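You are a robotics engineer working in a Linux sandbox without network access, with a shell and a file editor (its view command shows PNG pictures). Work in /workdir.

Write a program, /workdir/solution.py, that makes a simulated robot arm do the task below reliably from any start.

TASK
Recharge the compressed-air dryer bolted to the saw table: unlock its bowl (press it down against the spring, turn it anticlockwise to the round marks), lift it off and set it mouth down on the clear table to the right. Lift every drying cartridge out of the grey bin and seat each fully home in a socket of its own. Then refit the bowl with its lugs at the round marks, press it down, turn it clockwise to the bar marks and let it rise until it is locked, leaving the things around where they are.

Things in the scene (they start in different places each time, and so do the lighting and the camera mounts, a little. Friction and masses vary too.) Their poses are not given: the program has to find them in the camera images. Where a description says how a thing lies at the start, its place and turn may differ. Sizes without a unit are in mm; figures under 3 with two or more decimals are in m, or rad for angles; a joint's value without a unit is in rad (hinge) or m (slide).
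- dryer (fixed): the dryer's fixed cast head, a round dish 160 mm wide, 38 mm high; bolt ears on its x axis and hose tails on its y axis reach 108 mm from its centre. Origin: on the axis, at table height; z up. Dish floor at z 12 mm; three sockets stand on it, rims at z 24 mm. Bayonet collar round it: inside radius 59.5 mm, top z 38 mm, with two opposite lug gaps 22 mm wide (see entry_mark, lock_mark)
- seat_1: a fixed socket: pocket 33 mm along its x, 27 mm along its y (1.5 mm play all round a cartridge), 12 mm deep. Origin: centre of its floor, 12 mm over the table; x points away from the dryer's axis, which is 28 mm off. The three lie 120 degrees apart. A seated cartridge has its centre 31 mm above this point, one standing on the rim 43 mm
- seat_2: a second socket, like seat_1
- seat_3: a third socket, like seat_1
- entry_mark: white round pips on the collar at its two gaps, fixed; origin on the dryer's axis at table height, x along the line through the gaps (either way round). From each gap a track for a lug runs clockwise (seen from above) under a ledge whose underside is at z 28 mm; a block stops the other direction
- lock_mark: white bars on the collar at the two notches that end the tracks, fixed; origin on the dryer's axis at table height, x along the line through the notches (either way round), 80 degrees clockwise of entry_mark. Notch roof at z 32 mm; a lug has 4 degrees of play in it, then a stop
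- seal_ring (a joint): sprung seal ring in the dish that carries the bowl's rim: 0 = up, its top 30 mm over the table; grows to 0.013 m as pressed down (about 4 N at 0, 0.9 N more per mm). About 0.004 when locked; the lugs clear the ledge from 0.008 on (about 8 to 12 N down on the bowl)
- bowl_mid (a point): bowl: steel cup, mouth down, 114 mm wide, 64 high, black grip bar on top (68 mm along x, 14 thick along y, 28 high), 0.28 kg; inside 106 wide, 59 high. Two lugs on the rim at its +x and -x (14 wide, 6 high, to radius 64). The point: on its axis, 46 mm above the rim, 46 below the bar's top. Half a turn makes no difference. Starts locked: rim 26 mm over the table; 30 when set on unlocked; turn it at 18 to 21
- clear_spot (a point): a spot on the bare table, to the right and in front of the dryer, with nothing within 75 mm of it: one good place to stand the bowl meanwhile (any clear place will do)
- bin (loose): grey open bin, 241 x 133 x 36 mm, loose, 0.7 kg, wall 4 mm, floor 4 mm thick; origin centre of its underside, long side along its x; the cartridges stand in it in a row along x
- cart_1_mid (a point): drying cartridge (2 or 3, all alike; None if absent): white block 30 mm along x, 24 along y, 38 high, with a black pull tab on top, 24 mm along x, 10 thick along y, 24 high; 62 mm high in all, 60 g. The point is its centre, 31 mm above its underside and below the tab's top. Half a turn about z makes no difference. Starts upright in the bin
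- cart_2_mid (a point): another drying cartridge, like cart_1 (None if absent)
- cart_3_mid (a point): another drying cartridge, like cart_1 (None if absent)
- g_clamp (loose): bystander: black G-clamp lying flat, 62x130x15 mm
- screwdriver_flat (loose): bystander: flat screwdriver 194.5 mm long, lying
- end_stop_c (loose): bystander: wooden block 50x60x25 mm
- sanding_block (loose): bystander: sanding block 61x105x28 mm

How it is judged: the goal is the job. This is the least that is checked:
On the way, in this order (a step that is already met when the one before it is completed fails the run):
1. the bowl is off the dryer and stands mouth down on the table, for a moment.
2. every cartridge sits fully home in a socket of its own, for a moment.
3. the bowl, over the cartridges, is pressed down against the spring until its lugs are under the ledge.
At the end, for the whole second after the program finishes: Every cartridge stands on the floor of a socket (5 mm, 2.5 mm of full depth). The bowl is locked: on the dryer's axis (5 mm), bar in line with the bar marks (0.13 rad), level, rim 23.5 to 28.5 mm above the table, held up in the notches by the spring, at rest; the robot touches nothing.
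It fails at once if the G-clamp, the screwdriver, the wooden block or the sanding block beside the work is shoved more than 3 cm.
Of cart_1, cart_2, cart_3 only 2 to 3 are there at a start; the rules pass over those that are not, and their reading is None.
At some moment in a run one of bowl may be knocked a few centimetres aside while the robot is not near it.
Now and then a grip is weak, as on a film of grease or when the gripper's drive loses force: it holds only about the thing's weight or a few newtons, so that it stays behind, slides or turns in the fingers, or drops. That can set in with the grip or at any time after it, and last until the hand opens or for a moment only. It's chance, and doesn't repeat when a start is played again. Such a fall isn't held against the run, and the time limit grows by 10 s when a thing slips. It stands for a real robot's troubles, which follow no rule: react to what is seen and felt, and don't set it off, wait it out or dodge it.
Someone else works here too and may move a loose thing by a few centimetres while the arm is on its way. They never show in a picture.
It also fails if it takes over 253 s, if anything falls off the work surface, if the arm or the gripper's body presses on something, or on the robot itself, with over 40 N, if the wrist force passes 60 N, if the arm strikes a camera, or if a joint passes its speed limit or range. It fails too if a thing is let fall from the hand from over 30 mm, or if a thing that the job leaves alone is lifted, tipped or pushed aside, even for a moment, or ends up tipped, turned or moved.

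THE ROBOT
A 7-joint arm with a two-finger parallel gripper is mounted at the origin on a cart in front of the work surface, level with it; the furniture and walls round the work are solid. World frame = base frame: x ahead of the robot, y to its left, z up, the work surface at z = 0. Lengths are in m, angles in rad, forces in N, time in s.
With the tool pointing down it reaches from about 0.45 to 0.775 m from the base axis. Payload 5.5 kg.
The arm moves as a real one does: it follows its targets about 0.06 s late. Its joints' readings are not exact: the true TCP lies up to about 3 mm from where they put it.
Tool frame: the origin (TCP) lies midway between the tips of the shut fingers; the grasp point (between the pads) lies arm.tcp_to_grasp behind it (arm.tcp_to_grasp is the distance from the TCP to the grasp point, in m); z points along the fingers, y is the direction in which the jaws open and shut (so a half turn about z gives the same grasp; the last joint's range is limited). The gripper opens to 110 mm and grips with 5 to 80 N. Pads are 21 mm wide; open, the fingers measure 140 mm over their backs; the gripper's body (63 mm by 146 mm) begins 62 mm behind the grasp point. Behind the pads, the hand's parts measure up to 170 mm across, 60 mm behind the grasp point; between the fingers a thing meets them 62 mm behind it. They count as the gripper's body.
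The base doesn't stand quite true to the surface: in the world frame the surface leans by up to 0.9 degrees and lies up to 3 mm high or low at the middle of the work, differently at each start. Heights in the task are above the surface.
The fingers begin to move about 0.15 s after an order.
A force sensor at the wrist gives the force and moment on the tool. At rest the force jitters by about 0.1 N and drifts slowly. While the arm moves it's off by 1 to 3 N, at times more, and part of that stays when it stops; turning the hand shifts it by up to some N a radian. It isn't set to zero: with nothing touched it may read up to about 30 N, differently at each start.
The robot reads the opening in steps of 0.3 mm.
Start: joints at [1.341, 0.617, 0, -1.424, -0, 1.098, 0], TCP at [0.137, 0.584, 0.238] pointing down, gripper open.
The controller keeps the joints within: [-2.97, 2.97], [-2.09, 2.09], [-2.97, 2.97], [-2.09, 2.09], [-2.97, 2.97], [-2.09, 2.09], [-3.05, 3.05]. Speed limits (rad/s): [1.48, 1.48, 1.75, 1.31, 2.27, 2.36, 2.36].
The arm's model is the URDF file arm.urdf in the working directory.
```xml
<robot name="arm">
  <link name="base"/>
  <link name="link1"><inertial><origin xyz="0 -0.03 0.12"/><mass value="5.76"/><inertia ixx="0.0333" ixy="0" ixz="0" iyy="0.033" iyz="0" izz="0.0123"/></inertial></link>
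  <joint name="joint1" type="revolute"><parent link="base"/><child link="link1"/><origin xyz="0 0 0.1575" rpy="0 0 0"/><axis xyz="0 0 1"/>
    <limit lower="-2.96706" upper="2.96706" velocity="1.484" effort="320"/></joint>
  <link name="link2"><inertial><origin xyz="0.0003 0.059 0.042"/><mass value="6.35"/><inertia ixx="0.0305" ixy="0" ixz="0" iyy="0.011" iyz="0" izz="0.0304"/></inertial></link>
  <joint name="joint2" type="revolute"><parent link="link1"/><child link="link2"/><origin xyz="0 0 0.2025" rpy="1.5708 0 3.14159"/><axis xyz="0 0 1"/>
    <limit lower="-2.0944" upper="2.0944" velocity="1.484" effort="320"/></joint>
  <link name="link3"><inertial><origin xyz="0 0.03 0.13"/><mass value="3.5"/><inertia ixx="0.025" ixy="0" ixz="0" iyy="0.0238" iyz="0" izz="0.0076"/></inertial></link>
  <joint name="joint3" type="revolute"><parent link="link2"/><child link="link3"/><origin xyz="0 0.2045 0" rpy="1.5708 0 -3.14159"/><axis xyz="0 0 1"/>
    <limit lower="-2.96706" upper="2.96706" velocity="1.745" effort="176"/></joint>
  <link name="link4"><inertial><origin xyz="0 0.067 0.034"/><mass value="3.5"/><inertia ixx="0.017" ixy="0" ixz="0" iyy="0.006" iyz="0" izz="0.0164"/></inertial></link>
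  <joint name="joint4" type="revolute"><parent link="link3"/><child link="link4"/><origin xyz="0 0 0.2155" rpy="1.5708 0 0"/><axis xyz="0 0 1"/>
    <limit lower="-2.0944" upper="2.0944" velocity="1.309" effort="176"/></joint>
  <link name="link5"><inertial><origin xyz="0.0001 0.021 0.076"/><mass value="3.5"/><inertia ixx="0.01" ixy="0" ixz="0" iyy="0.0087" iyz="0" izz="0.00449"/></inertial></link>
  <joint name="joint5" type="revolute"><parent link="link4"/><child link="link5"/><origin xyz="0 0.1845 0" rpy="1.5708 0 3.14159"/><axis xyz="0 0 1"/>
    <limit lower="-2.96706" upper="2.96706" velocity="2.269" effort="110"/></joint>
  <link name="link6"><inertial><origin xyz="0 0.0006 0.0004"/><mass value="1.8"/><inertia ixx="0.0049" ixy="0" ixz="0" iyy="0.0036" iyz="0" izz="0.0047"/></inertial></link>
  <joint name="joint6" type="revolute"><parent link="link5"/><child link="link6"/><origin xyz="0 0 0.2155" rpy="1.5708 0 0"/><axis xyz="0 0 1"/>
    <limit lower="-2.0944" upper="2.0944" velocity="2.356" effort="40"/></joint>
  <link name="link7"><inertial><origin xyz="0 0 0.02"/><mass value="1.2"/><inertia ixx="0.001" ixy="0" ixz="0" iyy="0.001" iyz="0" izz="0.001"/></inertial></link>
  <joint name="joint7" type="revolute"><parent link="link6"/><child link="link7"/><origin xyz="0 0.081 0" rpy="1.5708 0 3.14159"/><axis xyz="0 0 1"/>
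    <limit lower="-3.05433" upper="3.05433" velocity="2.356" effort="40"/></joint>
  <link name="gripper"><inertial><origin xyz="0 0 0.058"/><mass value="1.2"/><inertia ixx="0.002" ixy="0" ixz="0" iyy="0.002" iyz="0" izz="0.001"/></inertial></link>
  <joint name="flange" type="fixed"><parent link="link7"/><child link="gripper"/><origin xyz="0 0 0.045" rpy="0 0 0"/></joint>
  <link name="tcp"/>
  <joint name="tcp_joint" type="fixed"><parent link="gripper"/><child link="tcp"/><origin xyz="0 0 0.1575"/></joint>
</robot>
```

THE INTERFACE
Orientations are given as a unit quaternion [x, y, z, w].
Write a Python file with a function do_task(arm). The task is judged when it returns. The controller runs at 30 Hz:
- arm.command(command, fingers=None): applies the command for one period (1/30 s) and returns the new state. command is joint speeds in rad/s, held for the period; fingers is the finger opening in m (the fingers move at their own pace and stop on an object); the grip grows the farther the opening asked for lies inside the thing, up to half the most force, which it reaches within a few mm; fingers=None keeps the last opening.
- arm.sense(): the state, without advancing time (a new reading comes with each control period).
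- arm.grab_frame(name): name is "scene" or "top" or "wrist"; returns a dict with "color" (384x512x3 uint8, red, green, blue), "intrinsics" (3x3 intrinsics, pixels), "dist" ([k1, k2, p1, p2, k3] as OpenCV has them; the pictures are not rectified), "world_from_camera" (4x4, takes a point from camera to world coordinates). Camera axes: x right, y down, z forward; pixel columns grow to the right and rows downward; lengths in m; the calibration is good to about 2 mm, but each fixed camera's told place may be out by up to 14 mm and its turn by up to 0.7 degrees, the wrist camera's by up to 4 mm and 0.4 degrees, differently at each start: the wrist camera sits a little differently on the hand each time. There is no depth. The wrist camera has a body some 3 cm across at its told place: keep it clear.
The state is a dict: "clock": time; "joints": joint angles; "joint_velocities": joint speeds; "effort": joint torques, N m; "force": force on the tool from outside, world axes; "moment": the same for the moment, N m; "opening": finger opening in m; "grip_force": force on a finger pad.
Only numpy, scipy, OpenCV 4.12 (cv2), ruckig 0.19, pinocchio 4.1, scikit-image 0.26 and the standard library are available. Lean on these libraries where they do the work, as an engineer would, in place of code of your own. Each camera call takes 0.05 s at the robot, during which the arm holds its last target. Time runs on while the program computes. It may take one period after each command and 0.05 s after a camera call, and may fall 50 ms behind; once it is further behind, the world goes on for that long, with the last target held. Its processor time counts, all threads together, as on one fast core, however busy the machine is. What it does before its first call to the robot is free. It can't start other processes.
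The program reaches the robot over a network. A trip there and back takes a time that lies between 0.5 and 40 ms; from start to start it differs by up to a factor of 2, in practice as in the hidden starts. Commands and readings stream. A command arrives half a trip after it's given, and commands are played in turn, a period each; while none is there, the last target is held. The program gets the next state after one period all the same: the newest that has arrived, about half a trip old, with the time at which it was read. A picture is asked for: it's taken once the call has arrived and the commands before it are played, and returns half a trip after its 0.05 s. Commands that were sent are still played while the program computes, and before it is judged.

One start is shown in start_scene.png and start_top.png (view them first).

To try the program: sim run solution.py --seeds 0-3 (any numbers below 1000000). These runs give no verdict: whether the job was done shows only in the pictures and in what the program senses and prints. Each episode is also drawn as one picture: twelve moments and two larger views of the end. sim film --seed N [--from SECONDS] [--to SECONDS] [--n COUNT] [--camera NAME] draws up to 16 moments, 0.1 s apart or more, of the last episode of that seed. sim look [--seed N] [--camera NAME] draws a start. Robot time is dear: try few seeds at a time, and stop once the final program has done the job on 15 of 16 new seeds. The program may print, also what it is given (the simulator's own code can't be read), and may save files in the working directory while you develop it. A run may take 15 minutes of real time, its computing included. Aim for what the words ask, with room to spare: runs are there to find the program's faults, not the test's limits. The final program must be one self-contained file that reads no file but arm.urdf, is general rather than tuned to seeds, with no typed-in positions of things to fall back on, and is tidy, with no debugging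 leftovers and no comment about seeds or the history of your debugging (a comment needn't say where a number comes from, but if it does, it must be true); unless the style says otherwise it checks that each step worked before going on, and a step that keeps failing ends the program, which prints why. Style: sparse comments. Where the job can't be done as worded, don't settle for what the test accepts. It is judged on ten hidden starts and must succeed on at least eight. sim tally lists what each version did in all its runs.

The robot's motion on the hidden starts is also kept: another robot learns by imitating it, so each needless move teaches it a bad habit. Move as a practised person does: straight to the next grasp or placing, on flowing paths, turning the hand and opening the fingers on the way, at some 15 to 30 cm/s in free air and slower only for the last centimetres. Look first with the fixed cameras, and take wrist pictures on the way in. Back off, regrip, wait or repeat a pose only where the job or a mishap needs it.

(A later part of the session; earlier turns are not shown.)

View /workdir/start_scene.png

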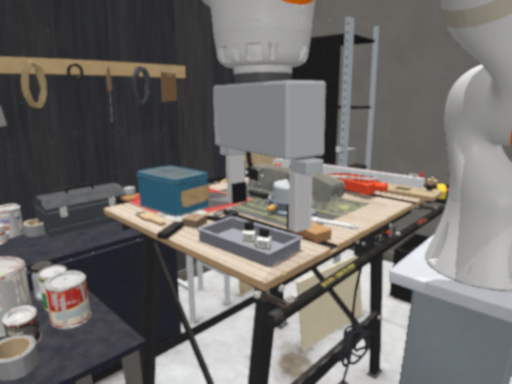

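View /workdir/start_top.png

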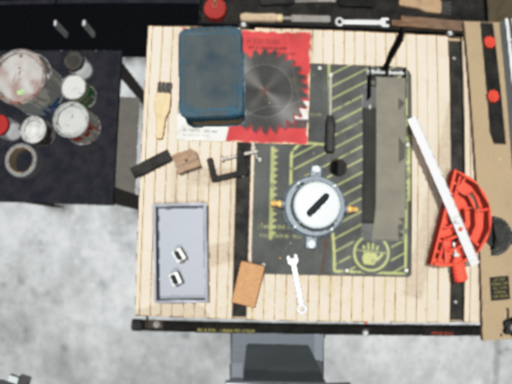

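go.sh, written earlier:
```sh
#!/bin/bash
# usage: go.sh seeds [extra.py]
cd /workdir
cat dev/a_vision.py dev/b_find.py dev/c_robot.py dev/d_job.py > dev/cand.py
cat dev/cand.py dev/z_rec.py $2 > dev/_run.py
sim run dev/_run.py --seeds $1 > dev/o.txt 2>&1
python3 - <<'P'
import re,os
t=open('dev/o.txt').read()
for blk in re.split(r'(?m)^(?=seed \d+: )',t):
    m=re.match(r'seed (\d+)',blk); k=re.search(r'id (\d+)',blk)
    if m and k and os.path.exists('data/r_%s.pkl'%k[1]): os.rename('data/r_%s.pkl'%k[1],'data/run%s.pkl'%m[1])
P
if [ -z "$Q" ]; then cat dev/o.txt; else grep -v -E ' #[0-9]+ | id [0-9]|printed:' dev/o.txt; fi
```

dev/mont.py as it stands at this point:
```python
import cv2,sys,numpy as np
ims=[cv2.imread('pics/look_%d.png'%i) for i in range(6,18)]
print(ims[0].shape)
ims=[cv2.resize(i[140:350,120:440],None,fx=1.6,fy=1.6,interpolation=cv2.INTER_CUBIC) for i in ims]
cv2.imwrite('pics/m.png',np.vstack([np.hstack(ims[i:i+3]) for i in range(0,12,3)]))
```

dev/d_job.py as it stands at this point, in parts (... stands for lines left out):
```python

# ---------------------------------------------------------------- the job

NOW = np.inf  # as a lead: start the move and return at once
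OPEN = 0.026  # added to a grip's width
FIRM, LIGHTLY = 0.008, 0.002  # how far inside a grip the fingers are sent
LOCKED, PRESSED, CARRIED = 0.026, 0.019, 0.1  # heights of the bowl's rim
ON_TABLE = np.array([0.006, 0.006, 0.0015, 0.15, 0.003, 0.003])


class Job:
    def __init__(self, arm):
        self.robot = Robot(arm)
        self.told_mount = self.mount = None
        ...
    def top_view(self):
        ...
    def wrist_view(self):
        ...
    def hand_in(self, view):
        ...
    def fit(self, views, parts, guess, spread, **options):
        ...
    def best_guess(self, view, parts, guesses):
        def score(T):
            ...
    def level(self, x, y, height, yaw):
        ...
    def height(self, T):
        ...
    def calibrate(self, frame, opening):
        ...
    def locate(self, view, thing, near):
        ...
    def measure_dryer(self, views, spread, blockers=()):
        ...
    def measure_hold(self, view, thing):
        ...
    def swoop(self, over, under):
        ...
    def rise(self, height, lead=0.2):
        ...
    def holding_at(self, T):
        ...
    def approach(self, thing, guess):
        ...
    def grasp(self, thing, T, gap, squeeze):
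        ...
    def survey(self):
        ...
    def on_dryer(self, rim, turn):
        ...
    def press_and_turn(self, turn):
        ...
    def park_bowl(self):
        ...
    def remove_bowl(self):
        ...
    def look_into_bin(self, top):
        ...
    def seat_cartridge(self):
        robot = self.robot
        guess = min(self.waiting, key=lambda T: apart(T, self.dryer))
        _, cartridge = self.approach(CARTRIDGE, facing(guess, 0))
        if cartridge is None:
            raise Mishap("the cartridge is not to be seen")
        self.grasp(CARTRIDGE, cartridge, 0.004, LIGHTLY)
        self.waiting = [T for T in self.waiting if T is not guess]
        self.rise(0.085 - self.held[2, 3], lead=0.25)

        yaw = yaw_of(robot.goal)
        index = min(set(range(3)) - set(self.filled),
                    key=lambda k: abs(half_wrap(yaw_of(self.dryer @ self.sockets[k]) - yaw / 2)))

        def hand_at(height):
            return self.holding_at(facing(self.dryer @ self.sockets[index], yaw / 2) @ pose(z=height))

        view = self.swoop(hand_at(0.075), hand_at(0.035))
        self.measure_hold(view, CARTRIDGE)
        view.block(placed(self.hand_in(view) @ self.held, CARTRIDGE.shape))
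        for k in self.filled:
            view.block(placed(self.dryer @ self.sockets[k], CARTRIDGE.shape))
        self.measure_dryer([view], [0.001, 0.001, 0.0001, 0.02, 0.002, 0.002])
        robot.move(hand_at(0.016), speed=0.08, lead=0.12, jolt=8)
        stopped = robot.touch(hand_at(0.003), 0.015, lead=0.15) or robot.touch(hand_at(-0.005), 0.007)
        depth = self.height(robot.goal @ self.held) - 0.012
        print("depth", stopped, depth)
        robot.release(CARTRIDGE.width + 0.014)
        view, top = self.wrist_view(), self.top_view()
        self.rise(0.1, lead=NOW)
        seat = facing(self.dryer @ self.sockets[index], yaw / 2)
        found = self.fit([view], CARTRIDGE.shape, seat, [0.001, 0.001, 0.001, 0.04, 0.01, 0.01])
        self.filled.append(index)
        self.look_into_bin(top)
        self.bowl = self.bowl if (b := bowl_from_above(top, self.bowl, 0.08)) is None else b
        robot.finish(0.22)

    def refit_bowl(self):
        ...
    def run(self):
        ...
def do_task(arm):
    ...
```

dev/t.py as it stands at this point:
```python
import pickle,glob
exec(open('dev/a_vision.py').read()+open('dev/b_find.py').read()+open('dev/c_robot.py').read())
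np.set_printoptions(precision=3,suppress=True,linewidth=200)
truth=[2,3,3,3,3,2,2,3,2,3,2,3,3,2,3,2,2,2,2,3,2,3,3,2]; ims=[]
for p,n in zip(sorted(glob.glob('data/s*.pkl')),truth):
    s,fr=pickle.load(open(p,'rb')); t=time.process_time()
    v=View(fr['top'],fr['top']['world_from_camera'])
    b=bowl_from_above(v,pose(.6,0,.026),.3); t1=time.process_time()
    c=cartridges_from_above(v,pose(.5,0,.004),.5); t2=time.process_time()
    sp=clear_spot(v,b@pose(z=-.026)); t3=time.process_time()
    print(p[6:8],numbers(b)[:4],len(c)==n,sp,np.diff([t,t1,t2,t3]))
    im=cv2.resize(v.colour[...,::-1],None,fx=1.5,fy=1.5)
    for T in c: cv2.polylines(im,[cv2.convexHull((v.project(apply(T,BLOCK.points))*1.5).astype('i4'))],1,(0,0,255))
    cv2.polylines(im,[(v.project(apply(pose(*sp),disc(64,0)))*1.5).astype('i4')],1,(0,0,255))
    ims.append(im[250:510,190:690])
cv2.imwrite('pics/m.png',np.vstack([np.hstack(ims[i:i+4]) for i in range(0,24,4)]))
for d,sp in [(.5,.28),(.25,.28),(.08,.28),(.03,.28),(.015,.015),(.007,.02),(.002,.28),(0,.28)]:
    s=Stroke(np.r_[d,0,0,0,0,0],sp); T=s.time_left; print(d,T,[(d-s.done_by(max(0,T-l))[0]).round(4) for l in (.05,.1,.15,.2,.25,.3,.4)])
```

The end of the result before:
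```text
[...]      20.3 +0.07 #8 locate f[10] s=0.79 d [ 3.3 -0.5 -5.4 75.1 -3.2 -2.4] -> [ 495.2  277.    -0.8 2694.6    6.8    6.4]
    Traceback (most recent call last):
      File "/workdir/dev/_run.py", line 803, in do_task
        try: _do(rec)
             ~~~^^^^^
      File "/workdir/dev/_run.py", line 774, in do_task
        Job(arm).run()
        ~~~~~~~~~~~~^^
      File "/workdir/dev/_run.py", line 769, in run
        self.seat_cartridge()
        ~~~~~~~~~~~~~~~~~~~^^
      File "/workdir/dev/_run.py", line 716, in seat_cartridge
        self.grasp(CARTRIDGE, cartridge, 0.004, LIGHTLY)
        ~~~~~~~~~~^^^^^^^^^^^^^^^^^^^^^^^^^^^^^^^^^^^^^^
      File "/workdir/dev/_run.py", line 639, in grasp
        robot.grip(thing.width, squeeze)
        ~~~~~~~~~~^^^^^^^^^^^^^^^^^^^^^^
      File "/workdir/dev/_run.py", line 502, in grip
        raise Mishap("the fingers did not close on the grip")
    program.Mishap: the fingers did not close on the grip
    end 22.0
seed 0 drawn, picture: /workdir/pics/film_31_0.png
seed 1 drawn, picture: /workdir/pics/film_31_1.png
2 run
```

```bash
cd /workdir; cat > dev/lib.py <<'E'
import pickle,sys,os
os.environ['OMP_NUM_THREADS']='1'
exec(''.join(open('dev/%s.py'%n).read() for n in ('a_vision','b_find','c_robot','d_job')))
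np.set_printoptions(precision=1,suppress=True,linewidth=200)
def load(seed): return pickle.load(open('data/run%s.pkl'%seed,'rb'))
def views_of(F,f):
    V=[]
    for i,cam,h in f['views']:
        v=View(F[i],cam); v.hidden=np.unpackbits(h).reshape(384,512); V.append(v)
    return V
def draw(v,parts,T,size=480,label='',pad=15):
    parts=[Part(*p) for p in parts]; uv=v.project(apply(T,np.vstack([p.points for p in parts])))
    lo,hi=np.clip(uv.min(0),0,512),np.clip(uv.max(0),0,512); c=(lo+hi)/2; w=max(hi-lo)+2*pad; k=size/w; o=c-w/2
    im=cv2.warpAffine((255*(v.colour[...,::-1]/255.)**.8).astype('u1'),np.array([[k,0,-o[0]*k],[0,k,-o[1]*k]]),(size,size),flags=cv2.INTER_CUBIC)
    ol=v.outline(parts,T,2)
    for p,e,s in zip(v.project(apply(T,ol.points)),ol.edges,ol.strength):
        cv2.circle(im,tuple(((p-o)*k*16).astype(int).tolist()),20,(0,255,0),-1,cv2.LINE_AA,4)
        if s>.08: cv2.circle(im,tuple(((e-o)*k*16).astype(int).tolist()),14,(0,0,255),-1,cv2.LINE_AA,4)
    cv2.putText(im,label,(3,14),0,.5,(255,255,0),1); return im
def sheet(ims,n=4):
    while len(ims)%n: ims.append(ims[0]*0)
    cv2.imwrite('pics/m.png',np.vstack([np.hstack(ims[i:i+n]) for i in range(0,len(ims),n)]))
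E
cat > dev/vf.py <<'E'
exec(open('dev/lib.py').read())
ims=[]
for a in sys.argv[1:]:
    s,ids=a.split(':'); F,L,fits,_=load(s)
    for i in ids.split(','):
        f=fits[int(i)]; ims.append(draw(views_of(F,f)[-1],f['parts'],f['pose'],label='%s #%s %s %.2f'%(s,i,f['who'],f['support'])))
sheet(ims)
E
cat > dev/vl.py <<'E'
exec(open('dev/lib.py').read())
F,L,*_=load(sys.argv[1]); a,b=map(float,sys.argv[2:4]); st=int(sys.argv[4]) if len(sys.argv)>4 else 1
R=[l for l in L if a<=l[2]['clock']<=b][::st]; f0=R[0][2]['force']; m0=R[0][2]['moment']
for x,g,s,h in R: print('%.2f'%s['clock'],x*1e3,'F',s['force']-f0,'M',(s['moment']-m0)*10,'cmd %.1f op %.1f g %.1f'%((g or 0)*1e3,s['opening']*1e3,s['grip_force']))
E
python3 dev/vf.py 0:1,3,4,5,7,8 1:1,3,4,5,7,8; python3 dev/vl.py 0 21.9 23;echo; python3 dev/vl.py 1 20.6 21.3; echo;  python3 dev/vl.py 0 17.8 19.4 2
```

View /workdir/pics/m.png

```text
21.91 [399.7 291.8  78.  654.3   2.3  -8.7] F [0. 0. 0.] M [0. 0. 0.] cmd 36.0 op 36.1 g 0.0
21.94 [399.3 291.5  72.4 651.5   2.4  -8.5] F [ 0.3  1.  -0.9] M [ 0.1  0.  -0.1] cmd 36.0 op 36.1 g 0.0
21.98 [398.9 291.2  67.1 648.7   2.4  -8.3] F [-0.9 -0.1 -1.8] M [-0.1  0.2 -0.1] cmd 36.0 op 36.1 g 0.0
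22.01 [398.4 291.   62.4 645.9   2.5  -8.1] F [-0.3  0.7 -2.8] M [-0.   0.1 -0. ] cmd 36.0 op 36.1 g 0.0
22.04 [398.  290.7  58.3 643.1   2.5  -7.9] F [-0.7 -0.  -3.2] M [-0.1  0.1  0. ] cmd 36.0 op 36.1 g 0.0
22.07 [397.6 290.4  54.7 640.3   2.6  -7.7] F [-0.4 -0.7 -3.5] M [-0.1  0.2  0. ] cmd 36.0 op 36.1 g 0.0
22.11 [397.2 290.2  51.6 637.8   2.6  -7.5] F [-0.3 -0.6 -3.8] M [-0.2  0.2  0. ] cmd 36.0 op 36.1 g 0.0
22.14 [396.8 289.9  49.1 635.7   2.7  -7.4] F [ 0.1  0.  -4. ] M [-0.2  0.1 -0. ] cmd 36.0 op 36.1 g 0.0
22.18 [396.6 289.8  47.3 634.1   2.7  -7.2] F [-0.7 -0.3 -4.2] M [-0.2  0.2 -0.1] cmd 36.0 op 36.1 g 0.0
22.21 [396.4 289.7  46.3 633.2   2.7  -7.2] F [-0.4 -0.2 -4.6] M [-0.1  0.2 -0.1] cmd 36.0 op 36.1 g 0.0
22.24 [396.4 289.6  45.7 632.7   2.7  -7.1] F [-1.2 -0.2 -4.2] M [-0.2  0.3 -0.1] cmd 8.0 op 36.1 g 0.0
22.27 [396.3 289.6  45.6 632.6   2.7  -7.1] F [-1.1 -0.3 -4.1] M [-0.2  0.3 -0.1] cmd 8.0 op 36.1 g 0.0
22.31 [396.3 289.6  45.6 632.6   2.7  -7.1] F [-0.5 -0.  -3.7] M [-0.1  0.2 -0.1] cmd 8.0 op 36.1 g 0.0
22.34 [396.3 289.6  45.6 632.6   2.7  -7.1] F [-0.2  0.1 -3.3] M [-0.1  0.1  0. ] cmd 8.0 op 36.1 g 0.0
22.38 [396.3 289.6  45.6 632.6   2.7  -7.1] F [-0.1  0.2 -2.8] M [-0.1  0.1 -0.1] cmd 8.0 op 36.1 g 0.0
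22.41 [396.3 289.6  45.6 632.6   2.7  -7.1] F [-0.1  0.1 -2.7] M [0. 0. 0.] cmd 8.0 op 33.0 g 0.0
22.44 [396.3 289.6  45.6 632.6   2.7  -7.1] F [-0.2  0.1 -2.6] M [-0.1 -0.   0. ] cmd 8.0 op 24.6 g 0.0
22.48 [396.3 289.6  45.6 632.6   2.7  -7.1] F [-4.4 -0.4 17.8] M [ 3.9  8.1 -0.1] cmd 8.0 op 18.0 g 26.0
22.51 [396.3 289.6  45.6 632.6   2.7  -7.1] F [  6.4 -10.9  43.8] M [-26.8 -14.3  -0.2] cmd 8.0 op 13.4 g 23.2
22.54 [396.3 289.6  45.6 632.6   2.7  -7.1] F [ 2.3 -2.1 16.4] M [-1.  -0.7 -0. ] cmd 8.0 op 10.9 g 9.1
22.57 [396.3 289.6  45.6 632.6   2.7  -7.1] F [-0.3 -1.5 23.4] M [-2.9 -0.2 -0.5] cmd 8.0 op 10.0 g 42.9
22.61 [396.3 289.6  45.6 632.6   2.7  -7.1] F [ 0.3 -2.6 22.5] M [-4.1 -1.3 -0.4] cmd 8.0 op 10.0 g 42.8
22.64 [396.3 289.6  45.6 632.6   2.7  -7.1] F [ 0.3 -2.4 22.4] M [-3.6 -0.9 -0.5] cmd 8.0 op 10.0 g 42.8
22.68 [396.3 289.6  45.6 632.6   2.7  -7.1] F [ 0.4 -2.8 22.4] M [-3.6 -1.  -0.4] cmd 8.0 op 10.0 g 42.8
22.71 [396.3 289.6  45.9 632.6   2.7  -7.1] F [ 0.8 -2.1 21.7] M [-3.5 -1.1 -0.5] cmd 8.0 op 10.0 g 42.7
22.74 [396.3 289.6  46.6 632.6   2.7  -7.1] F [ 1.  -1.4 15.3] M [-1.5 -2.2 -0.5] cmd 8.0 op 10.0 g 42.6
22.77 [396.3 289.6  48.  632.6   2.7  -7.1] F [ 0.9  0.4 -2.6] M [ 0.8 -1.3 -0.1] cmd 8.0 op 10.0 g 41.4
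22.81 [396.8 289.9  46.3 632.5   3.4  -8.2] F [-1.  -0.2 -5. ] M [-0.3  0.3 -0. ] cmd 8.0 op 10.0 g 41.2

20.62 [ 496.9  273.9   74.1 -461.4    4.1    6.1] F [0. 0. 0.] M [0. 0. 0.] cmd 36.0 op 36.1 g 0.0
20.66 [ 496.7  274.2   68.8 -459.7    4.4    6.2] F [ 0.1  0.8 -0.6] M [0. 0. 0.] cmd 36.0 op 36.1 g 0.0
20.69 [ 496.6  274.6   64.1 -458.     4.7    6.2] F [ 0.2  1.3 -0.6] M [0.  0.1 0.1] cmd 36.0 op 36.1 g 0.0
20.73 [ 496.4  274.9   59.9 -456.3    5.     6.2] F [ 0.5  1.  -1.5] M [ 0.   0.1 -0. ] cmd 36.0 op 36.1 g 0.0
20.76 [ 496.2  275.2   56.2 -454.6    5.4    6.3] F [ 0.2  1.1 -2.1] M [0.  0.1 0.1] cmd 36.0 op 36.1 g 0.0
20.79 [ 496.1  275.6   52.8 -452.9    5.7    6.3] F [ 0.3  1.9 -0.8] M [-0.   0.2  0. ] cmd 36.0 op 36.1 g 0.0
20.82 [ 495.9  275.9   49.6 -451.2    6.     6.3] F [ 0.2  1.3 -0.9] M [-0.1  0.1  0. ] cmd 36.0 op 36.1 g 0.0
20.86 [ 495.8  276.2   46.7 -449.8    6.3    6.4] F [ 0.3  1.  -1.4] M [-0.   0.1 -0. ] cmd 36.0 op 36.1 g 0.0
20.89 [ 495.7  276.4   44.4 -448.5    6.5    6.4] F [-0.1  0.3 -1.6] M [0.  0.  0.1] cmd 36.0 op 36.1 g 0.0
20.93 [ 495.6  276.6   42.7 -447.7    6.7    6.4] F [ 0.4  1.2 -1.5] M [ 0.1  0.1 -0. ] cmd 36.0 op 36.1 g 0.0
20.96 [ 495.5  276.7   41.8 -447.2    6.7    6.4] F [ 0.3  1.7 -2.3] M [0.1 0.1 0. ] cmd 36.0 op 36.1 g 0.0
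20.99 [ 495.5  276.7   41.4 -447.     6.8    6.4] F [ 0.7  1.7 -2.2] M [ 0.1  0.1 -0. ] cmd 8.0 op 36.1 g 0.0
21.02 [ 495.5  276.7   41.2 -447.     6.8    6.4] F [ 0.6  1.6 -1.6] M [0.1 0.1 0. ] cmd 8.0 op 36.1 g 0.0
21.06 [ 495.5  276.7   41.2 -446.9    6.8    6.4] F [ 0.4  1.4 -1.1] M [-0.1  0.1  0.1] cmd 8.0 op 36.1 g 0.0
21.09 [ 495.5  276.7   41.2 -446.9    6.8    6.4] F [ 0.6  1.4 -0.9] M [0.1 0.1 0. ] cmd 8.0 op 36.1 g 0.0
21.12 [ 495.5  276.7   41.2 -446.9    6.8    6.4] F [ 0.6  1.4 -0.6] M [ 0.1  0.  -0. ] cmd 8.0 op 36.1 g 0.0
21.16 [ 495.5  276.7   41.2 -446.9    6.8    6.4] F [ 0.6  1.2 -0.6] M [-0.1  0.   0. ] cmd 8.0 op 31.1 g 0.0
21.19 [ 495.5  276.7   41.2 -446.9    6.8    6.4] F [ 1.5  2.3 -1.1] M [ 0.7 -0.8  0. ] cmd 8.0 op 23.3 g 40.4
21.23 [ 495.5  276.7   41.2 -446.9    6.8    6.4] F [ 0.6  1.2 -1.4] M [0.  0.  0.1] cmd 8.0 op 23.0 g 40.0
21.26 [ 495.5  276.7   41.2 -446.9    6.8    6.4] F [ 0.8  1.3 -1.3] M [-0.   0.1  0. ] cmd 8.0 op 23.0 g 40.0
21.29 [ 495.5  276.7   41.2 -446.9    6.8    6.4] F [ 0.8  1.3 -1. ] M [-0.   0.1  0.1] cmd 8.0 op 23.0 g 40.0

17.80 [617.9 -38.4  60.9 558.4   2.2  -8.1] F [0. 0. 0.] M [0. 0. 0.] cmd 8.0 op 10.0 g 40.0
17.87 [617.9 -38.4  59.9 558.4   2.2  -8.1] F [ 0.1 -0.2 -0.2] M [ 0. -0.  0.] cmd 8.0 op 10.0 g 40.0
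17.93 [618.  -38.4  58.9 558.4   2.2  -8.1] F [ 0.2 -0.   0.1] M [-0.  -0.1 -0.1] cmd 8.0 op 10.0 g 40.0
18.00 [618.  -38.3  57.9 558.4   2.2  -8.1] F [0.1 0.  0. ] M [-0.  -0.2  0.1] cmd 8.0 op 10.0 g 40.0
18.07 [618.  -38.3  56.9 558.4   2.2  -8.1] F [0.3 0.2 0.3] M [-0.  -0.2  0.1] cmd 8.0 op 10.0 g 40.0
18.13 [618.  -38.3  56.1 558.4   2.2  -8.1] F [ 0.1 -0.2 -0.1] M [-0.  -0.3  0. ] cmd 8.0 op 10.0 g 40.0
18.20 [618.  -38.3  55.6 558.4   2.2  -8.1] F [ 0.1 -0.5 -0.8] M [ 0.  -0.2 -0.1] cmd 8.0 op 10.0 g 40.0
18.27 [618.  -38.3  55.4 558.4   2.2  -8.1] F [ 0.1 -0.3 -0.6] M [-0.1 -0.1  0. ] cmd 8.0 op 10.0 g 40.0
18.33 [618.  -38.3  55.1 558.4   2.2  -8.1] F [ 0.4 -0.7 -0.3] M [-0.1 -0.2 -0. ] cmd 8.0 op 10.0 g 40.0
18.40 [618.  -38.3  54.7 558.4   2.2  -8.1] F [ 0.4 -0.5 -0.1] M [-0.1 -0.1 -0.1] cmd 8.0 op 10.0 g 40.0
18.47 [618.  -38.3  54.3 558.4   2.2  -8.1] F [ 0.3 -0.7 -0.3] M [-0.1 -0.1  0.1] cmd 8.0 op 10.0 g 40.0
18.53 [618.  -38.3  53.8 558.4   2.2  -8.1] F [ 0.2 -0.6  0.2] M [-0.2 -0.1  0. ] cmd 8.0 op 10.0 g 40.0
18.60 [618.  -38.3  53.3 558.4   2.2  -8.1] F [-0.1 -0.4  0.2] M [-0.2 -0.1 -0. ] cmd 8.0 op 10.0 g 40.0
18.67 [618.  -38.3  52.9 558.4   2.2  -8.1] F [-0.  -0.5 -0.3] M [-0.  -0.1 -0. ] cmd 8.0 op 10.0 g 40.0
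18.73 [618.  -38.3  52.4 558.4   2.2  -8.1] F [ 0.2 -0.2  0. ] M [-0.1 -0.   0. ] cmd 8.0 op 10.0 g 40.0
18.80 [618.  -38.3  51.9 558.4   2.2  -8.1] F [ 0.1 -0.2 -0.5] M [-0.  -0.1  0. ] cmd 8.0 op 10.0 g 40.0
18.87 [618.  -38.3  52.2 558.4   2.2  -8.1] F [-2.6 -0.8 14.1] M [0.4 5.8 0.1] cmd 8.0 op 10.0 g 40.0
18.93 [618.  -38.3  52.2 558.4   2.2  -8.1] F [ 0.4 -0.4  0.1] M [ 0.  -0.4 -0. ] cmd 24.0 op 10.0 g 40.0
19.00 [618.  -38.3  52.2 558.4   2.2  -8.1] F [ 0.3 -0.9  0.8] M [-0.1 -0.6 -0. ] cmd 24.0 op 10.0 g 40.0
19.07 [618.  -38.3  52.2 558.4   2.2  -8.1] F [ 0.2 -0.6  0.2] M [-0.1 -0.2 -0. ] cmd 24.0 op 12.8 g 0.0
19.36 [618.  -38.3  52.2 558.4   2.2  -8.1] F [ 0.  -0.5  0.1] M [-0.1 -0.2  0. ] cmd 24.0 op 23.9 g 0.0
```

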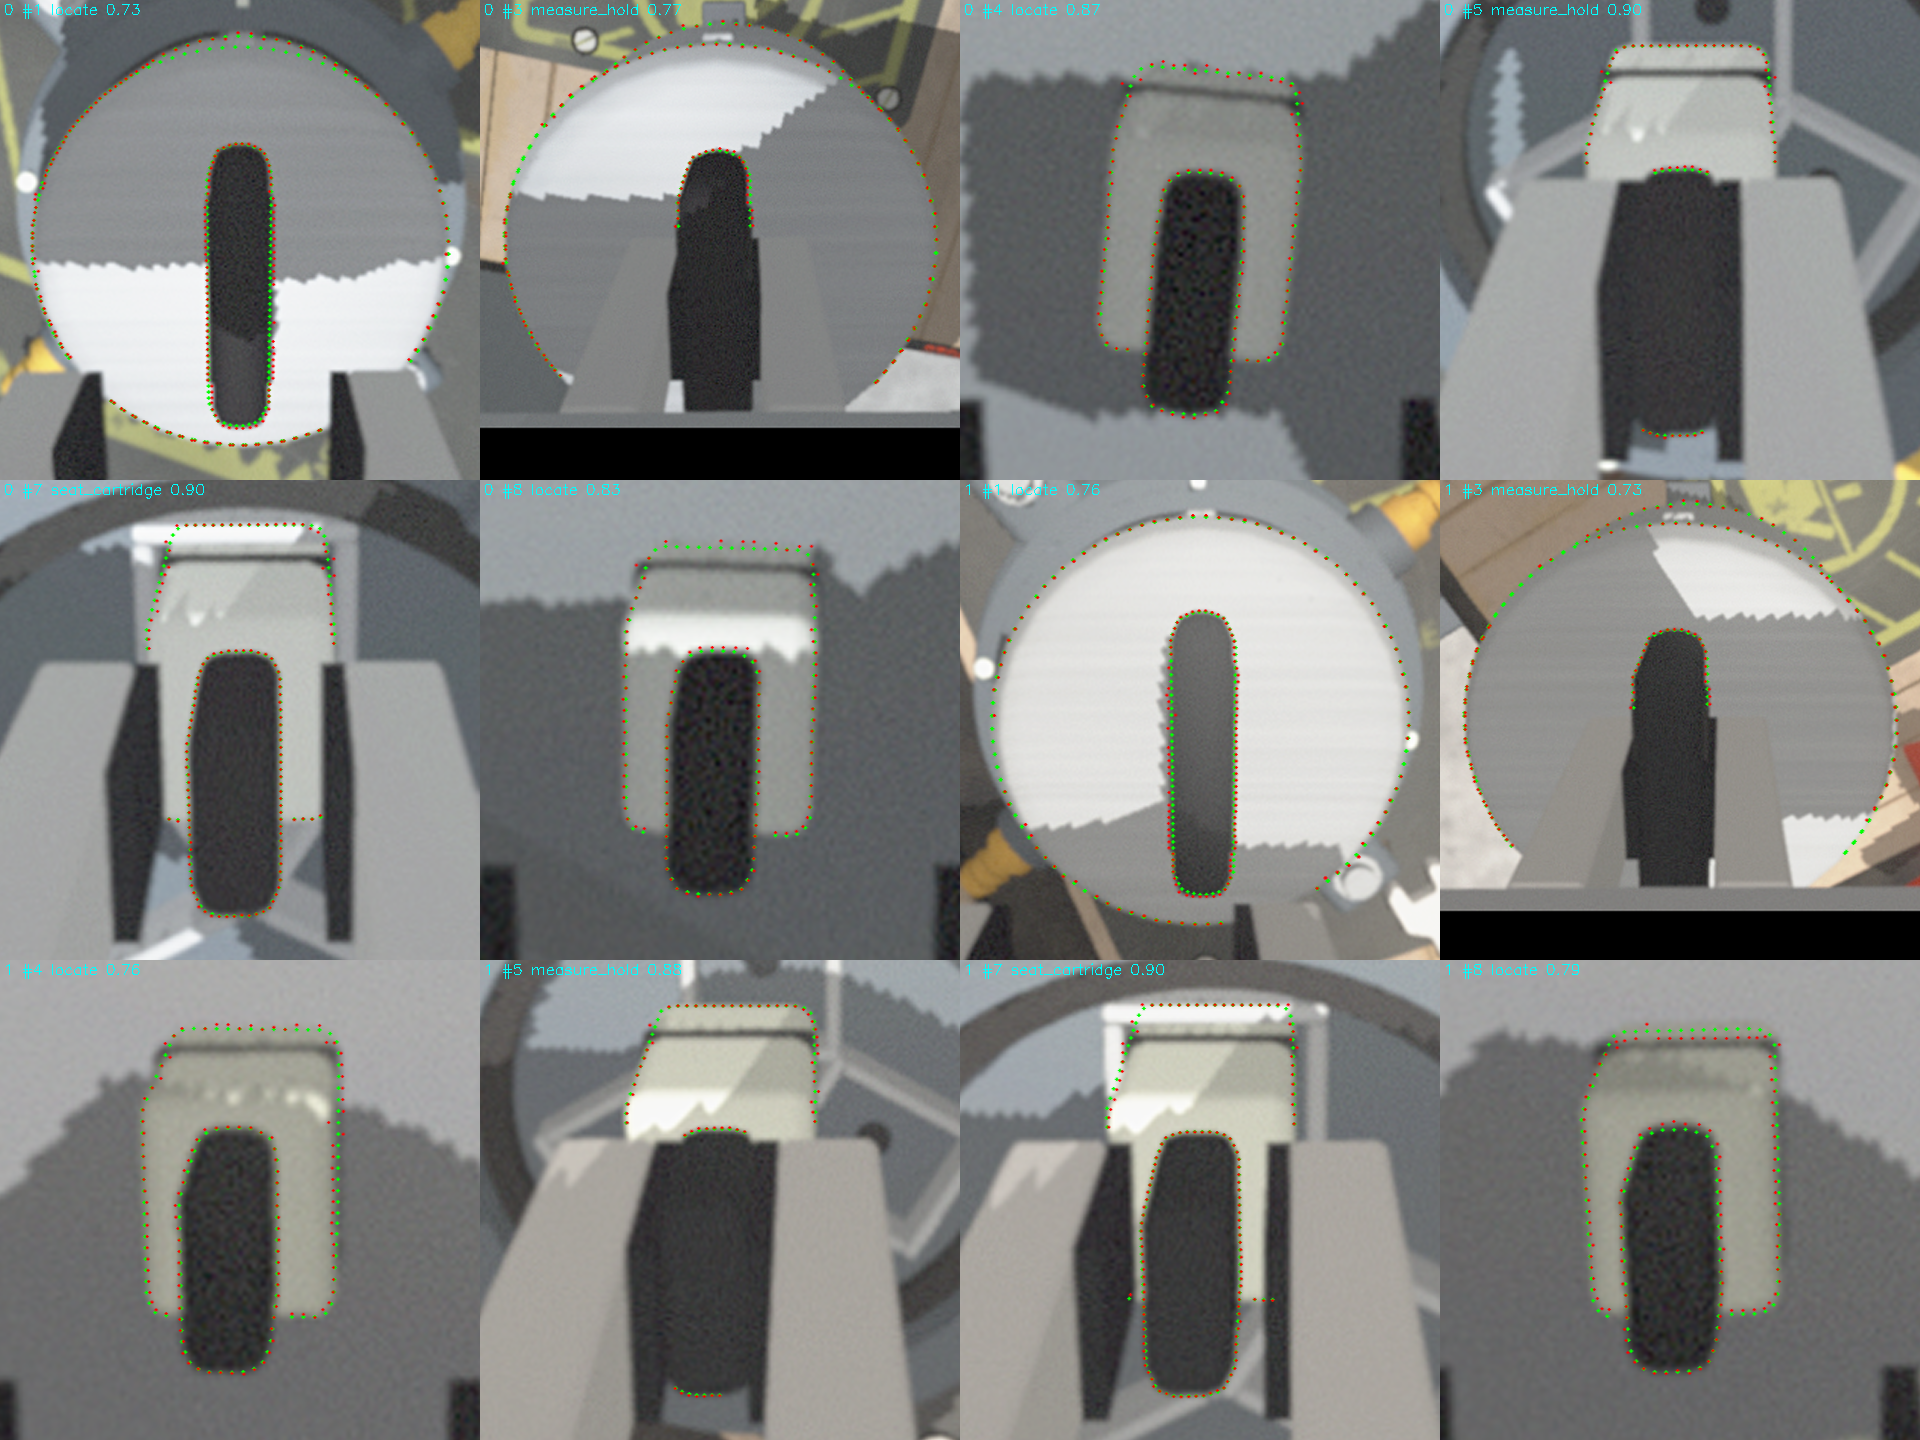

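```bash
cd /workdir; python3 - <<'E'
s=open('dev/d_job.py').read()
s=s.replace("0.004, LIGHTLY)","0.006, FIRM)").replace("0.006, 0.006, 0.0015, 0.15","0.006, 0.006, 0.001, 0.15")
open('dev/d_job.py','w').write(s)
s=open('dev/a_vision.py').read()
s=s.replace("[0.5 * u]","[1.5 * u]")
open('dev/a_vision.py','w').write(s)
E
cat > dev/x_probe.py <<'E'
_grasp=Job.grasp
def grasp(self,thing,T,gap,sq):
    r=self.robot; r.fingers=thing.width+.008
    r.move(T@pose(z=thing.top+.008)); r.move(T@pose(z=thing.shoulder+.007),speed=.05)
    [r.tick() for _ in range(4)]
    hit=r.touch(T@pose(z=thing.shoulder-.007),.005,jolt=2.5)
    dz=(inv(T)@r.goal)[2,3]-thing.shoulder
    print('PROBE',thing.name,hit,'err %.1f'%(dz*1e3),'true z %.1f'%((T[2,3]+dz)*1e3),'plane h %.1f'%((self.height(T)+dz)*1e3))
    REC.fits[-1]['truez']=T[2,3]+dz
    T=T@pose(z=dz); r.move(T@pose(z=thing.shoulder+gap),speed=.05)
    r.grip(thing.width,sq); self.held=pose(z=-thing.shoulder-gap)
Job.grasp=grasp
E
dev/go.sh 1-4 dev/x_probe.py
```

```text
seed 1: ran (43.33 s)
  peaks (forces smoothed over 0.04 s; joint_speed as a share of its limit): {'wrist_N': 36.36, 'joint_speed': 0.73}; upsets: ['bowl knocked at 35.9 s']
  printed:
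    id 1799217306064346336
      0.2 +0.03 #0 calibrate f[1] s=0.98 d [0.  0.4 0.1 2.2 1.4 0. ] -> [0.  2.4 0.1 2.2 1.4 0. ]
      3.0 +0.03 #1 locate f[2] s=0.74 d [-0.4 -0.3 -1.9  4.6 -0.9  0.4] -> [ 557.3   32.8   24.1 2768.8    0.7   -0.7]
    PROBE bowl True err 2.7 true z 26.8 plane h 28.7
      6.3 +0.07 #2 measure_dryer f[2, 3] s=0.96 d [-0.4  0.1  0.5  1.1  1.5  1.1] -> [556.9  32.8  -1.3 326.4   1.7   0.9]
     10.9 +0.03 #3 measure_hold f[4] s=0.70 d [-0.5  0.2 -0.1 -0.2  1.   4.4] -> [ 407.8 -225.7   93.1 1023.6   -1.8    3.9]
     14.9 +0.03 #4 locate f[6] s=0.89 d [ 0.7  0.3 -0.2 51.3  0.1 -0.1] -> [ 563.7  247.7    2.8 2551.7    1.7    1. ]
    PROBE cartridge True err 1.7 true z 4.5 plane h 5.5
     20.2 +0.03 #5 measure_hold f[7] s=0.80 d [-0.1 -0.1 -0.2 -0.1 -0.5  5.9] -> [ 577.9   16.3   80.4 -720.2    5.     5.3]
     20.2 +0.03 #6 measure_dryer f[7] s=0.90 d [ 0.   0.2  0.  -1.3  0.1  0.6] -> [556.9  33.   -1.3 325.1   1.6   1.5]
    depth True 0.0016008831379034638
     22.4 +0.03 #7 seat_cartridge f[8] s=0.81 d [-0.4 -0.1  0.6 -0.2 -5.6 -1.7] -> [ 577.6   14.6   11.2 -722.3   -3.8    3.9]
     24.2 +0.03 #8 locate f[10] s=0.94 d [ 0.3 -0.  -0.2 29.9  0.2 -0.1] -> [ 497.   275.6    2.9 2678.8    1.6    1.1]
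    PROBE cartridge True err 2.3 true z 5.3 plane h 6.1
     29.5 +0.00 #9 measure_hold f[11] s=0.94 d [-0.1  0.  -0.5  0.   0.   7.7] -> [530.1  26.7  80.7 313.8  -1.    8.4]
     29.5 +0.03 #10 measure_dryer f[11] s=0.96 d [-0.3 -0.6  0.1  0.8  0.3  0.2] -> [556.8  32.3  -1.2 325.9   1.8   1.7]
    depth True 0.005504337495579929
     31.2 +0.03 #11 seat_cartridge f[12] s=0.78 d [-0.6  0.3  1.   1.6  1.  -4. ] -> [529.6  23.5  11.7 327.5   4.1  -1.7]
     33.0 +0.07 #12 locate f[14] s=0.93 d [ 0.6  0.1  0.1 90.4  1.1  0. ] -> [ 429.5  288.2    3.3 2970.4    0.6    1.2]
    PROBE cartridge True err 2.8 true z 6.1 plane h 6.7
     38.4 +0.03 #13 measure_hold f[15] s=0.58 d [-1.4  0.1  0.3  0.2  0.5 17.5] -> [ 561.1   59.9   81.6 1359.   -15.4    5.4]
     38.4 +0.03 #14 measure_dryer f[15] s=0.81 d [ 0.1 -0.4  0.   0.5 -0.2 -0.1] -> [556.9  32.   -1.2 326.3   1.7   1.6]
    depth True 0.007669634019837713
     40.0 +0.03 #15 seat_cartridge f[16] s=0.81 d [ 1.1 -0.3 -0.   5.2 -0.5 -2.1] -> [ 563.    60.5   10.8 1378.7    3.6    0.7]
     42.0 +0.03 #16 locate f[18] s=0.40 d [-2.9 -0.7  0.3 20.4 -0.5  0.1] -> [ 380.  -262.4    1.2 1026.7    1.4    0.6]
    Traceback (most recent call last):
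      File "/workdir/dev/_run.py", line 803, in do_task
        try: _do(rec)
             ~~~^^^^^
      File "/workdir/dev/_run.py", line 774, in do_task
        Job(arm).run()
        ~~~~~~~~~~~~^^
      File "/workdir/dev/_run.py", line 770, in run
        self.refit_bowl()
        ~~~~~~~~~~~~~~~^^
      File "/workdir/dev/_run.py", line 751, in refit_bowl
        raise Mishap("the bowl is not to be seen")
    program.Mishap: the bowl is not to be seen
    end 42.0
seed 2: ran (48.05 s)
  peaks (forces smoothed over 0.04 s; joint_speed as a share of its limit): {'wrist_N': 17.46, 'joint_speed': 0.73}; upsets: ['bowl knocked at 42.6 s']
  printed:
    id 1799217306006241557
      0.2 +0.03 #0 calibrate f[1] s=0.96 d [ 0.7 -0.8 -1.2 -2.3 -1.5 -0.5] -> [-1.3 -0.8 -1.2 -2.3 -1.5 -0.5]
      3.1 +0.03 #1 locate f[2] s=0.67 d [ 0.7 -0.5 -3.   7.9  0.7  0.4] -> [ 559.5   42.7   23.  1935.9   -0.6    0.5]
    PROBE bowl True err 1.7 true z 24.7 plane h 27.7
      6.6 +0.03 #2 measure_dryer f[2, 3] s=0.87 d [ 0.2  0.9  0.2 14.2  1.9 -2.6] -> [ 560.1   43.4   -2.8 -493.3   -0.2   -2.7]
     11.2 +0.03 #3 measure_hold f[4] s=0.72 d [-0.9  0.1 -0.7 -0.   0.7  3.3] -> [ 412.7 -214.4   91.7  204.    -0.5    0.5]
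     16.1 +0.03 #4 locate f[6] s=0.73 d [ 0.8 -0.  -0.1 11.4 -0.5 -0.1] -> [  588.    259.      1.2 -2772.3     0.2    -2.4]
    PROBE cartridge True err 3.7 true z 4.9 plane h 7.7
     20.9 +0.03 #5 measure_hold f[7] s=0.86 d [ 1.  -0.1 -0.5 -0.1 -0.4 -9. ] -> [584.3  62.9  79.3 583.6   4.2 -10.9]
     21.0 +0.03 #6 measure_dryer f[7] s=0.66 d [ 0.3 -0.7  0.  -3.   0.3  0.6] -> [ 560.    42.7   -2.8 -496.2    0.3   -2.3]
    depth True 0.0010220353701886706
     23.3 +0.07 #7 seat_cartridge f[8] s=0.74 d [-0.3  0.3  0.3  1.6  2.1 -7.6] -> [582.9  58.3   9.5 587.5   6.3  -7.5]
     25.1 +0.03 #8 locate f[10] s=0.86 d [ 0.1 -0.1  0.2 42.2 -1.   0.1] -> [ 518.6  277.     1.2 2583.8    0.5   -3.4]
    PROBE cartridge True err 3.7 true z 4.9 plane h 7.7
     29.9 +0.03 #9 measure_hold f[11] s=0.88 d [ 0.6  0.  -0.4  0.1 -0.   2.2] -> [ 535.1   59.3   79.2 -464.2    1.    -0.7]
     30.0 +0.03 #10 measure_dryer f[11] s=0.83 d [ -0.3   0.3   0.  -30.8  -0.1  -0. ] -> [ 559.8   43.1   -2.8 -527.     0.2   -2.2]
    depth True 0.0009457241261094356
     32.3 +0.03 #11 seat_cartridge f[12] s=0.82 d [ 0.5  0.1  0.7  0.   6.6 -8.9] -> [ 535.6   56.2    9.8 -492.1    1.8  -13.3]
     34.1 +0.07 #12 locate f[14] s=0.84 d [ 0.5 -0.1  0.1 82.5 -0.3 -0.1] -> [ 459.5  300.1    1.  2177.3    0.    -2.9]
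    PROBE cartridge True err 4.0 true z 5.0 plane h 8.0
     39.2 +0.03 #13 measure_hold f[15] s=0.55 d [  1.8   0.   -0.2   0.1  -0.1 -15.2] -> [  559.6    16.5    79.5 -1532.7   -15.3    -3.2]
     39.2 +0.07 #14 measure_dryer f[15] s=0.59 d [-0.1  0.1  0.   6.8  0.  -0. ] -> [ 559.8   43.3   -2.8 -520.2    0.2   -2.3]
    depth True 0.0009393814015890289
     41.6 +0.03 #15 seat_cartridge f[16] s=0.74 d [ -0.4   0.3  -0.  -32.1   7.6  -1.6] -> [  561.1    15.7     9.2 -1564.6    -1.1   -10. ]
     43.8 +0.07 #16 locate f[18] s=0.61 d [ -1.1  -0.7  -1.5 -16.9  -2.3   0.2] -> [  450.6  -242.7    -7.7 -2937.5     2.1    -2.4]
    PROBE bowl True err 2.9 true z -4.7 plane h -1.7
    Traceback (most recent call last):
      File "/workdir/dev/_run.py", line 803, in do_task
        try: _do(rec)
             ~~~^^^^^
      File "/workdir/dev/_run.py", line 774, in do_task
        Job(arm).run()
        ~~~~~~~~~~~~^^
      File "/workdir/dev/_run.py", line 770, in run
        self.refit_bowl()
        ~~~~~~~~~~~~~~~^^
      File "/workdir/dev/_run.py", line 752, in refit_bowl
        self.grasp(BOWL, bowl, 0.002, FIRM)
        ~~~~~~~~~~^^^^^^^^^^^^^^^^^^^^^^^^^
      File "/workdir/dev/_run.py", line 817, in grasp
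        T=T@pose(z=dz); r.move(T@pose(z=thing.shoulder+gap),speed=.05)
                        ~~~~~~^^^^^^^^^^^^^^^^^^^^^^^^^^^^^^^^^^^^^^^^
      File "/workdir/dev/_run.py", line 476, in move
        self.finish(lead)
        ~~~~~~~~~~~^^^^^^
      File "/workdir/dev/_run.py", line 480, in finish
        self.tick()
        ~~~~~~~~~^^
      File "/workdir/dev/_run.py", line 454, in tick
        raise Blocked("the hand met something")
    program.Blocked: the hand met something
    end 46.7
seed 3: ran (4.76 s)
  peaks (forces smoothed over 0.04 s; joint_speed as a share of its limit): {'wrist_N': 3.26, 'joint_speed': 0.44}
  printed:
    id 1799217306035424531
      0.2 +0.03 #0 calibrate f[1] s=0.99 d [-0.1 -0.4  1.1  1.6  1.5  0.1] -> [ 1.9 -0.4  1.1  1.6  1.5  0.1]
      3.3 +0.03 #1 locate f[2] s=0.50 d [ 0.2 -0.5 -3.3 15.3 -0.1  0.3] -> [ 579.6  -19.2   22.7 2383.6   -0.2   -0.3]
      3.4 +0.03 #2 locate f[2] s=0.20 d [-0.7  1.6 -0.1  7.4 -0.4 -0.1] -> [ 562.5  -88.8   25.9 2564.2    0.4   -0.2]
      3.4 +0.03 #3 locate f[2] s=0.18 d [-0.1  0.1  0.1  0.8  0.1  0.1] -> [ 642.8  -36.    26.1 1291.2   -0.1    0.1]
    Traceback (most recent call last):
      File "/workdir/dev/_run.py", line 803, in do_task
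        try: _do(rec)
             ~~~^^^^^
      File "/workdir/dev/_run.py", line 774, in do_task
        Job(arm).run()
        ~~~~~~~~~~~~^^
      File "/workdir/dev/_run.py", line 766, in run
        self.survey()
        ~~~~~~~~~~~^^
      File "/workdir/dev/_run.py", line 658, in survey
        raise Failure("the wrist camera does not find the bowl")
    program.Failure: the wrist camera does not find the bowl
    end 3.4
seed 4: ran (47.98 s, 0.05 s of it while the program computed)
  peaks (forces smoothed over 0.04 s; joint_speed as a share of its limit): {'wrist_N': 14.81, 'joint_speed': 0.73}
  printed:
    id 1799217306042765146
      0.2 +0.03 #0 calibrate f[1] s=0.99 d [ 0.3 -0.3 -3.7  3.1  1.6 -0.4] -> [ 2.3 -0.3 -3.7  3.1  1.6 -0.4]
      3.3 +0.03 #1 locate f[2] s=0.71 d [-1.4  0.4 -0.2  4.5  1.1  0.2] -> [ 604.7    0.7   25.8 2317.6   -0.8    0.7]
    PROBE bowl True err 3.5 true z 29.4 plane h 29.5
      6.4 +0.03 #2 measure_dryer f[2, 3] s=0.92 d [  0.2   0.    0.7 -18.4   1.8  -4.6] -> [ 604.9    0.7    0.5 -144.3    0.3   -4.1]
     11.0 +0.03 #3 measure_hold f[4] s=0.78 d [-0.2  0.   0.9 -0.1 -0.   0.5] -> [ 408.7 -222.5   96.   553.    -0.2   -3.7]
     14.7 +0.03 #4 locate f[6] s=0.86 d [ 0.7 -0.3 -0.3 85.9 -1.  -0.2] -> [  569.7   251.5     4.1 -2857.7     1.3    -3.7]
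    PROBE cartridge True err 2.9 true z 7.0 plane h 6.5
     19.8 +0.03 #5 measure_hold f[7] s=0.87 d [-0.1 -0.  -0.5 -0.  -0.2 12.1] -> [ 576.8    8.1   82.3 -138.2    1.5    7.5]
     19.8 +0.03 #6 measure_dryer f[7] s=0.86 d [-0.6 -0.6  0.1  3.1  0.2  0. ] -> [ 604.2    0.1    0.6 -141.1    0.5   -4.1]
    depth True 0.002712573303362137
     21.9 +0.07 #7 seat_cartridge f[8] s=0.73 d [ 0.1  0.2  1.1  5.8 -3.9 -8.2] -> [ 576.6    4.2   13.5 -135.4   -4.5  -11.7]
     23.7 +0.07 #8 locate f[10] s=0.73 d [  1.1   0.3  -0.1 105.1  -0.8   0. ] -> [  505.    260.8     4.  -2635.6     1.1    -3.9]
    PROBE cartridge True err 3.4 true z 7.5 plane h 7.2
     28.7 +0.00 #9 measure_hold f[11] s=0.80 d [ 0.1 -0.  -0.9 -0.  -0.2 11.8] -> [619.8  25.3  82.2 899.3  -9.1   2.5]
     28.7 +0.03 #10 measure_dryer f[11] s=0.85 d [ 0.2 -0.7  0.  -1.2 -0.5 -0.3] -> [ 604.3   -0.5    0.6 -142.4   -0.    -4.3]
    depth True 0.001516000306996515
     31.0 +0.03 #11 seat_cartridge f[12] s=0.86 d [-0.2 -0.   0.1 13.5 -0.6  1.2] -> [621.4  21.3  12.8 918.3  -1.3  -4. ]
     32.9 +0.03 #12 locate f[14] s=0.85 d [ 1.  -0.1 -0.1 34.6 -0.8 -0.1] -> [ 436.9  265.3    3.8 2785.4    1.1   -4.4]
    PROBE cartridge True err 4.2 true z 8.1 plane h 8.2
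     38.1 +0.03 #13 measure_hold f[15] s=0.80 d [ 0.5 -0.1 -0.8 -0.  -0.3  8.2] -> [  612.6   -23.8    82.4 -1179.6     7.2    -1.6]
     38.1 +0.03 #14 measure_dryer f[15] s=0.77 d [ 0.3  1.4  0.  -1.6 -0.  -0. ] -> [ 604.8    0.8    0.6 -144.    -0.    -4.4]
    depth True 0.001708160119715892
     40.3 +0.03 #15 seat_cartridge f[16] s=0.86 d [-0.5  0.2  0.4  1.2 -4.2 -0.8] -> [  615.1   -24.7    13.1 -1190.     -2.3    -0.7]
     42.6 +0.03 #16 locate f[18] s=0.64 d [-0.2  0.7 -0.2  4.   0.  -0.1] -> [  407.2  -224.1     4.2 -2591.      0.7    -3.3]
    PROBE bowl True err 1.6 true z 5.7 plane h 5.9
    Traceback (most recent call last):
      File "/workdir/dev/_run.py", line 803, in do_task
        try: _do(rec)
             ~~~^^^^^
      File "/workdir/dev/_run.py", line 774, in do_task
        Job(arm).run()
        ~~~~~~~~~~~~^^
      File "/workdir/dev/_run.py", line 770, in run
        self.refit_bowl()
        ~~~~~~~~~~~~~~~^^
      File "/workdir/dev/_run.py", line 753, in refit_bowl
        self.rise(CARRIED - self.held[2, 3], lead=0.3)
        ~~~~~~~~~^^^^^^^^^^^^^^^^^^^^^^^^^^^^^^^^^^^^^
      File "/workdir/dev/_run.py", line 622, in rise
        self.robot.move(pose(*self.dryer[:3, 2] * (height - self.height(goal))) @ goal, lead=lead)
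        ~~~~~~~~~~~~~~~^^^^^^^^^^^^^^^^^^^^^^^^^^^^^^^^^^^^^^^^^^^^^^^^^^^^^^^^^^^^^^^^^^^^^^^^^^^
      File "/workdir/dev/_run.py", line 476, in move
        self.finish(lead)
        ~~~~~~~~~~~^^^^^^
      File "/workdir/dev/_run.py", line 480, in finish
        self.tick()
        ~~~~~~~~~^^
      File "/workdir/dev/_run.py", line 458, in tick
        raise Slipped("it slipped out of the fingers")
    program.Slipped: it slipped out of the fingers
    end 46.7
seed 1 drawn, picture: /workdir/pics/film_35_1.png
seed 2 drawn, picture: /workdir/pics/film_35_2.png
seed 3 drawn, picture: /workdir/pics/film_35_3.png
seed 4 drawn, picture: /workdir/pics/film_35_4.png
4 run
```

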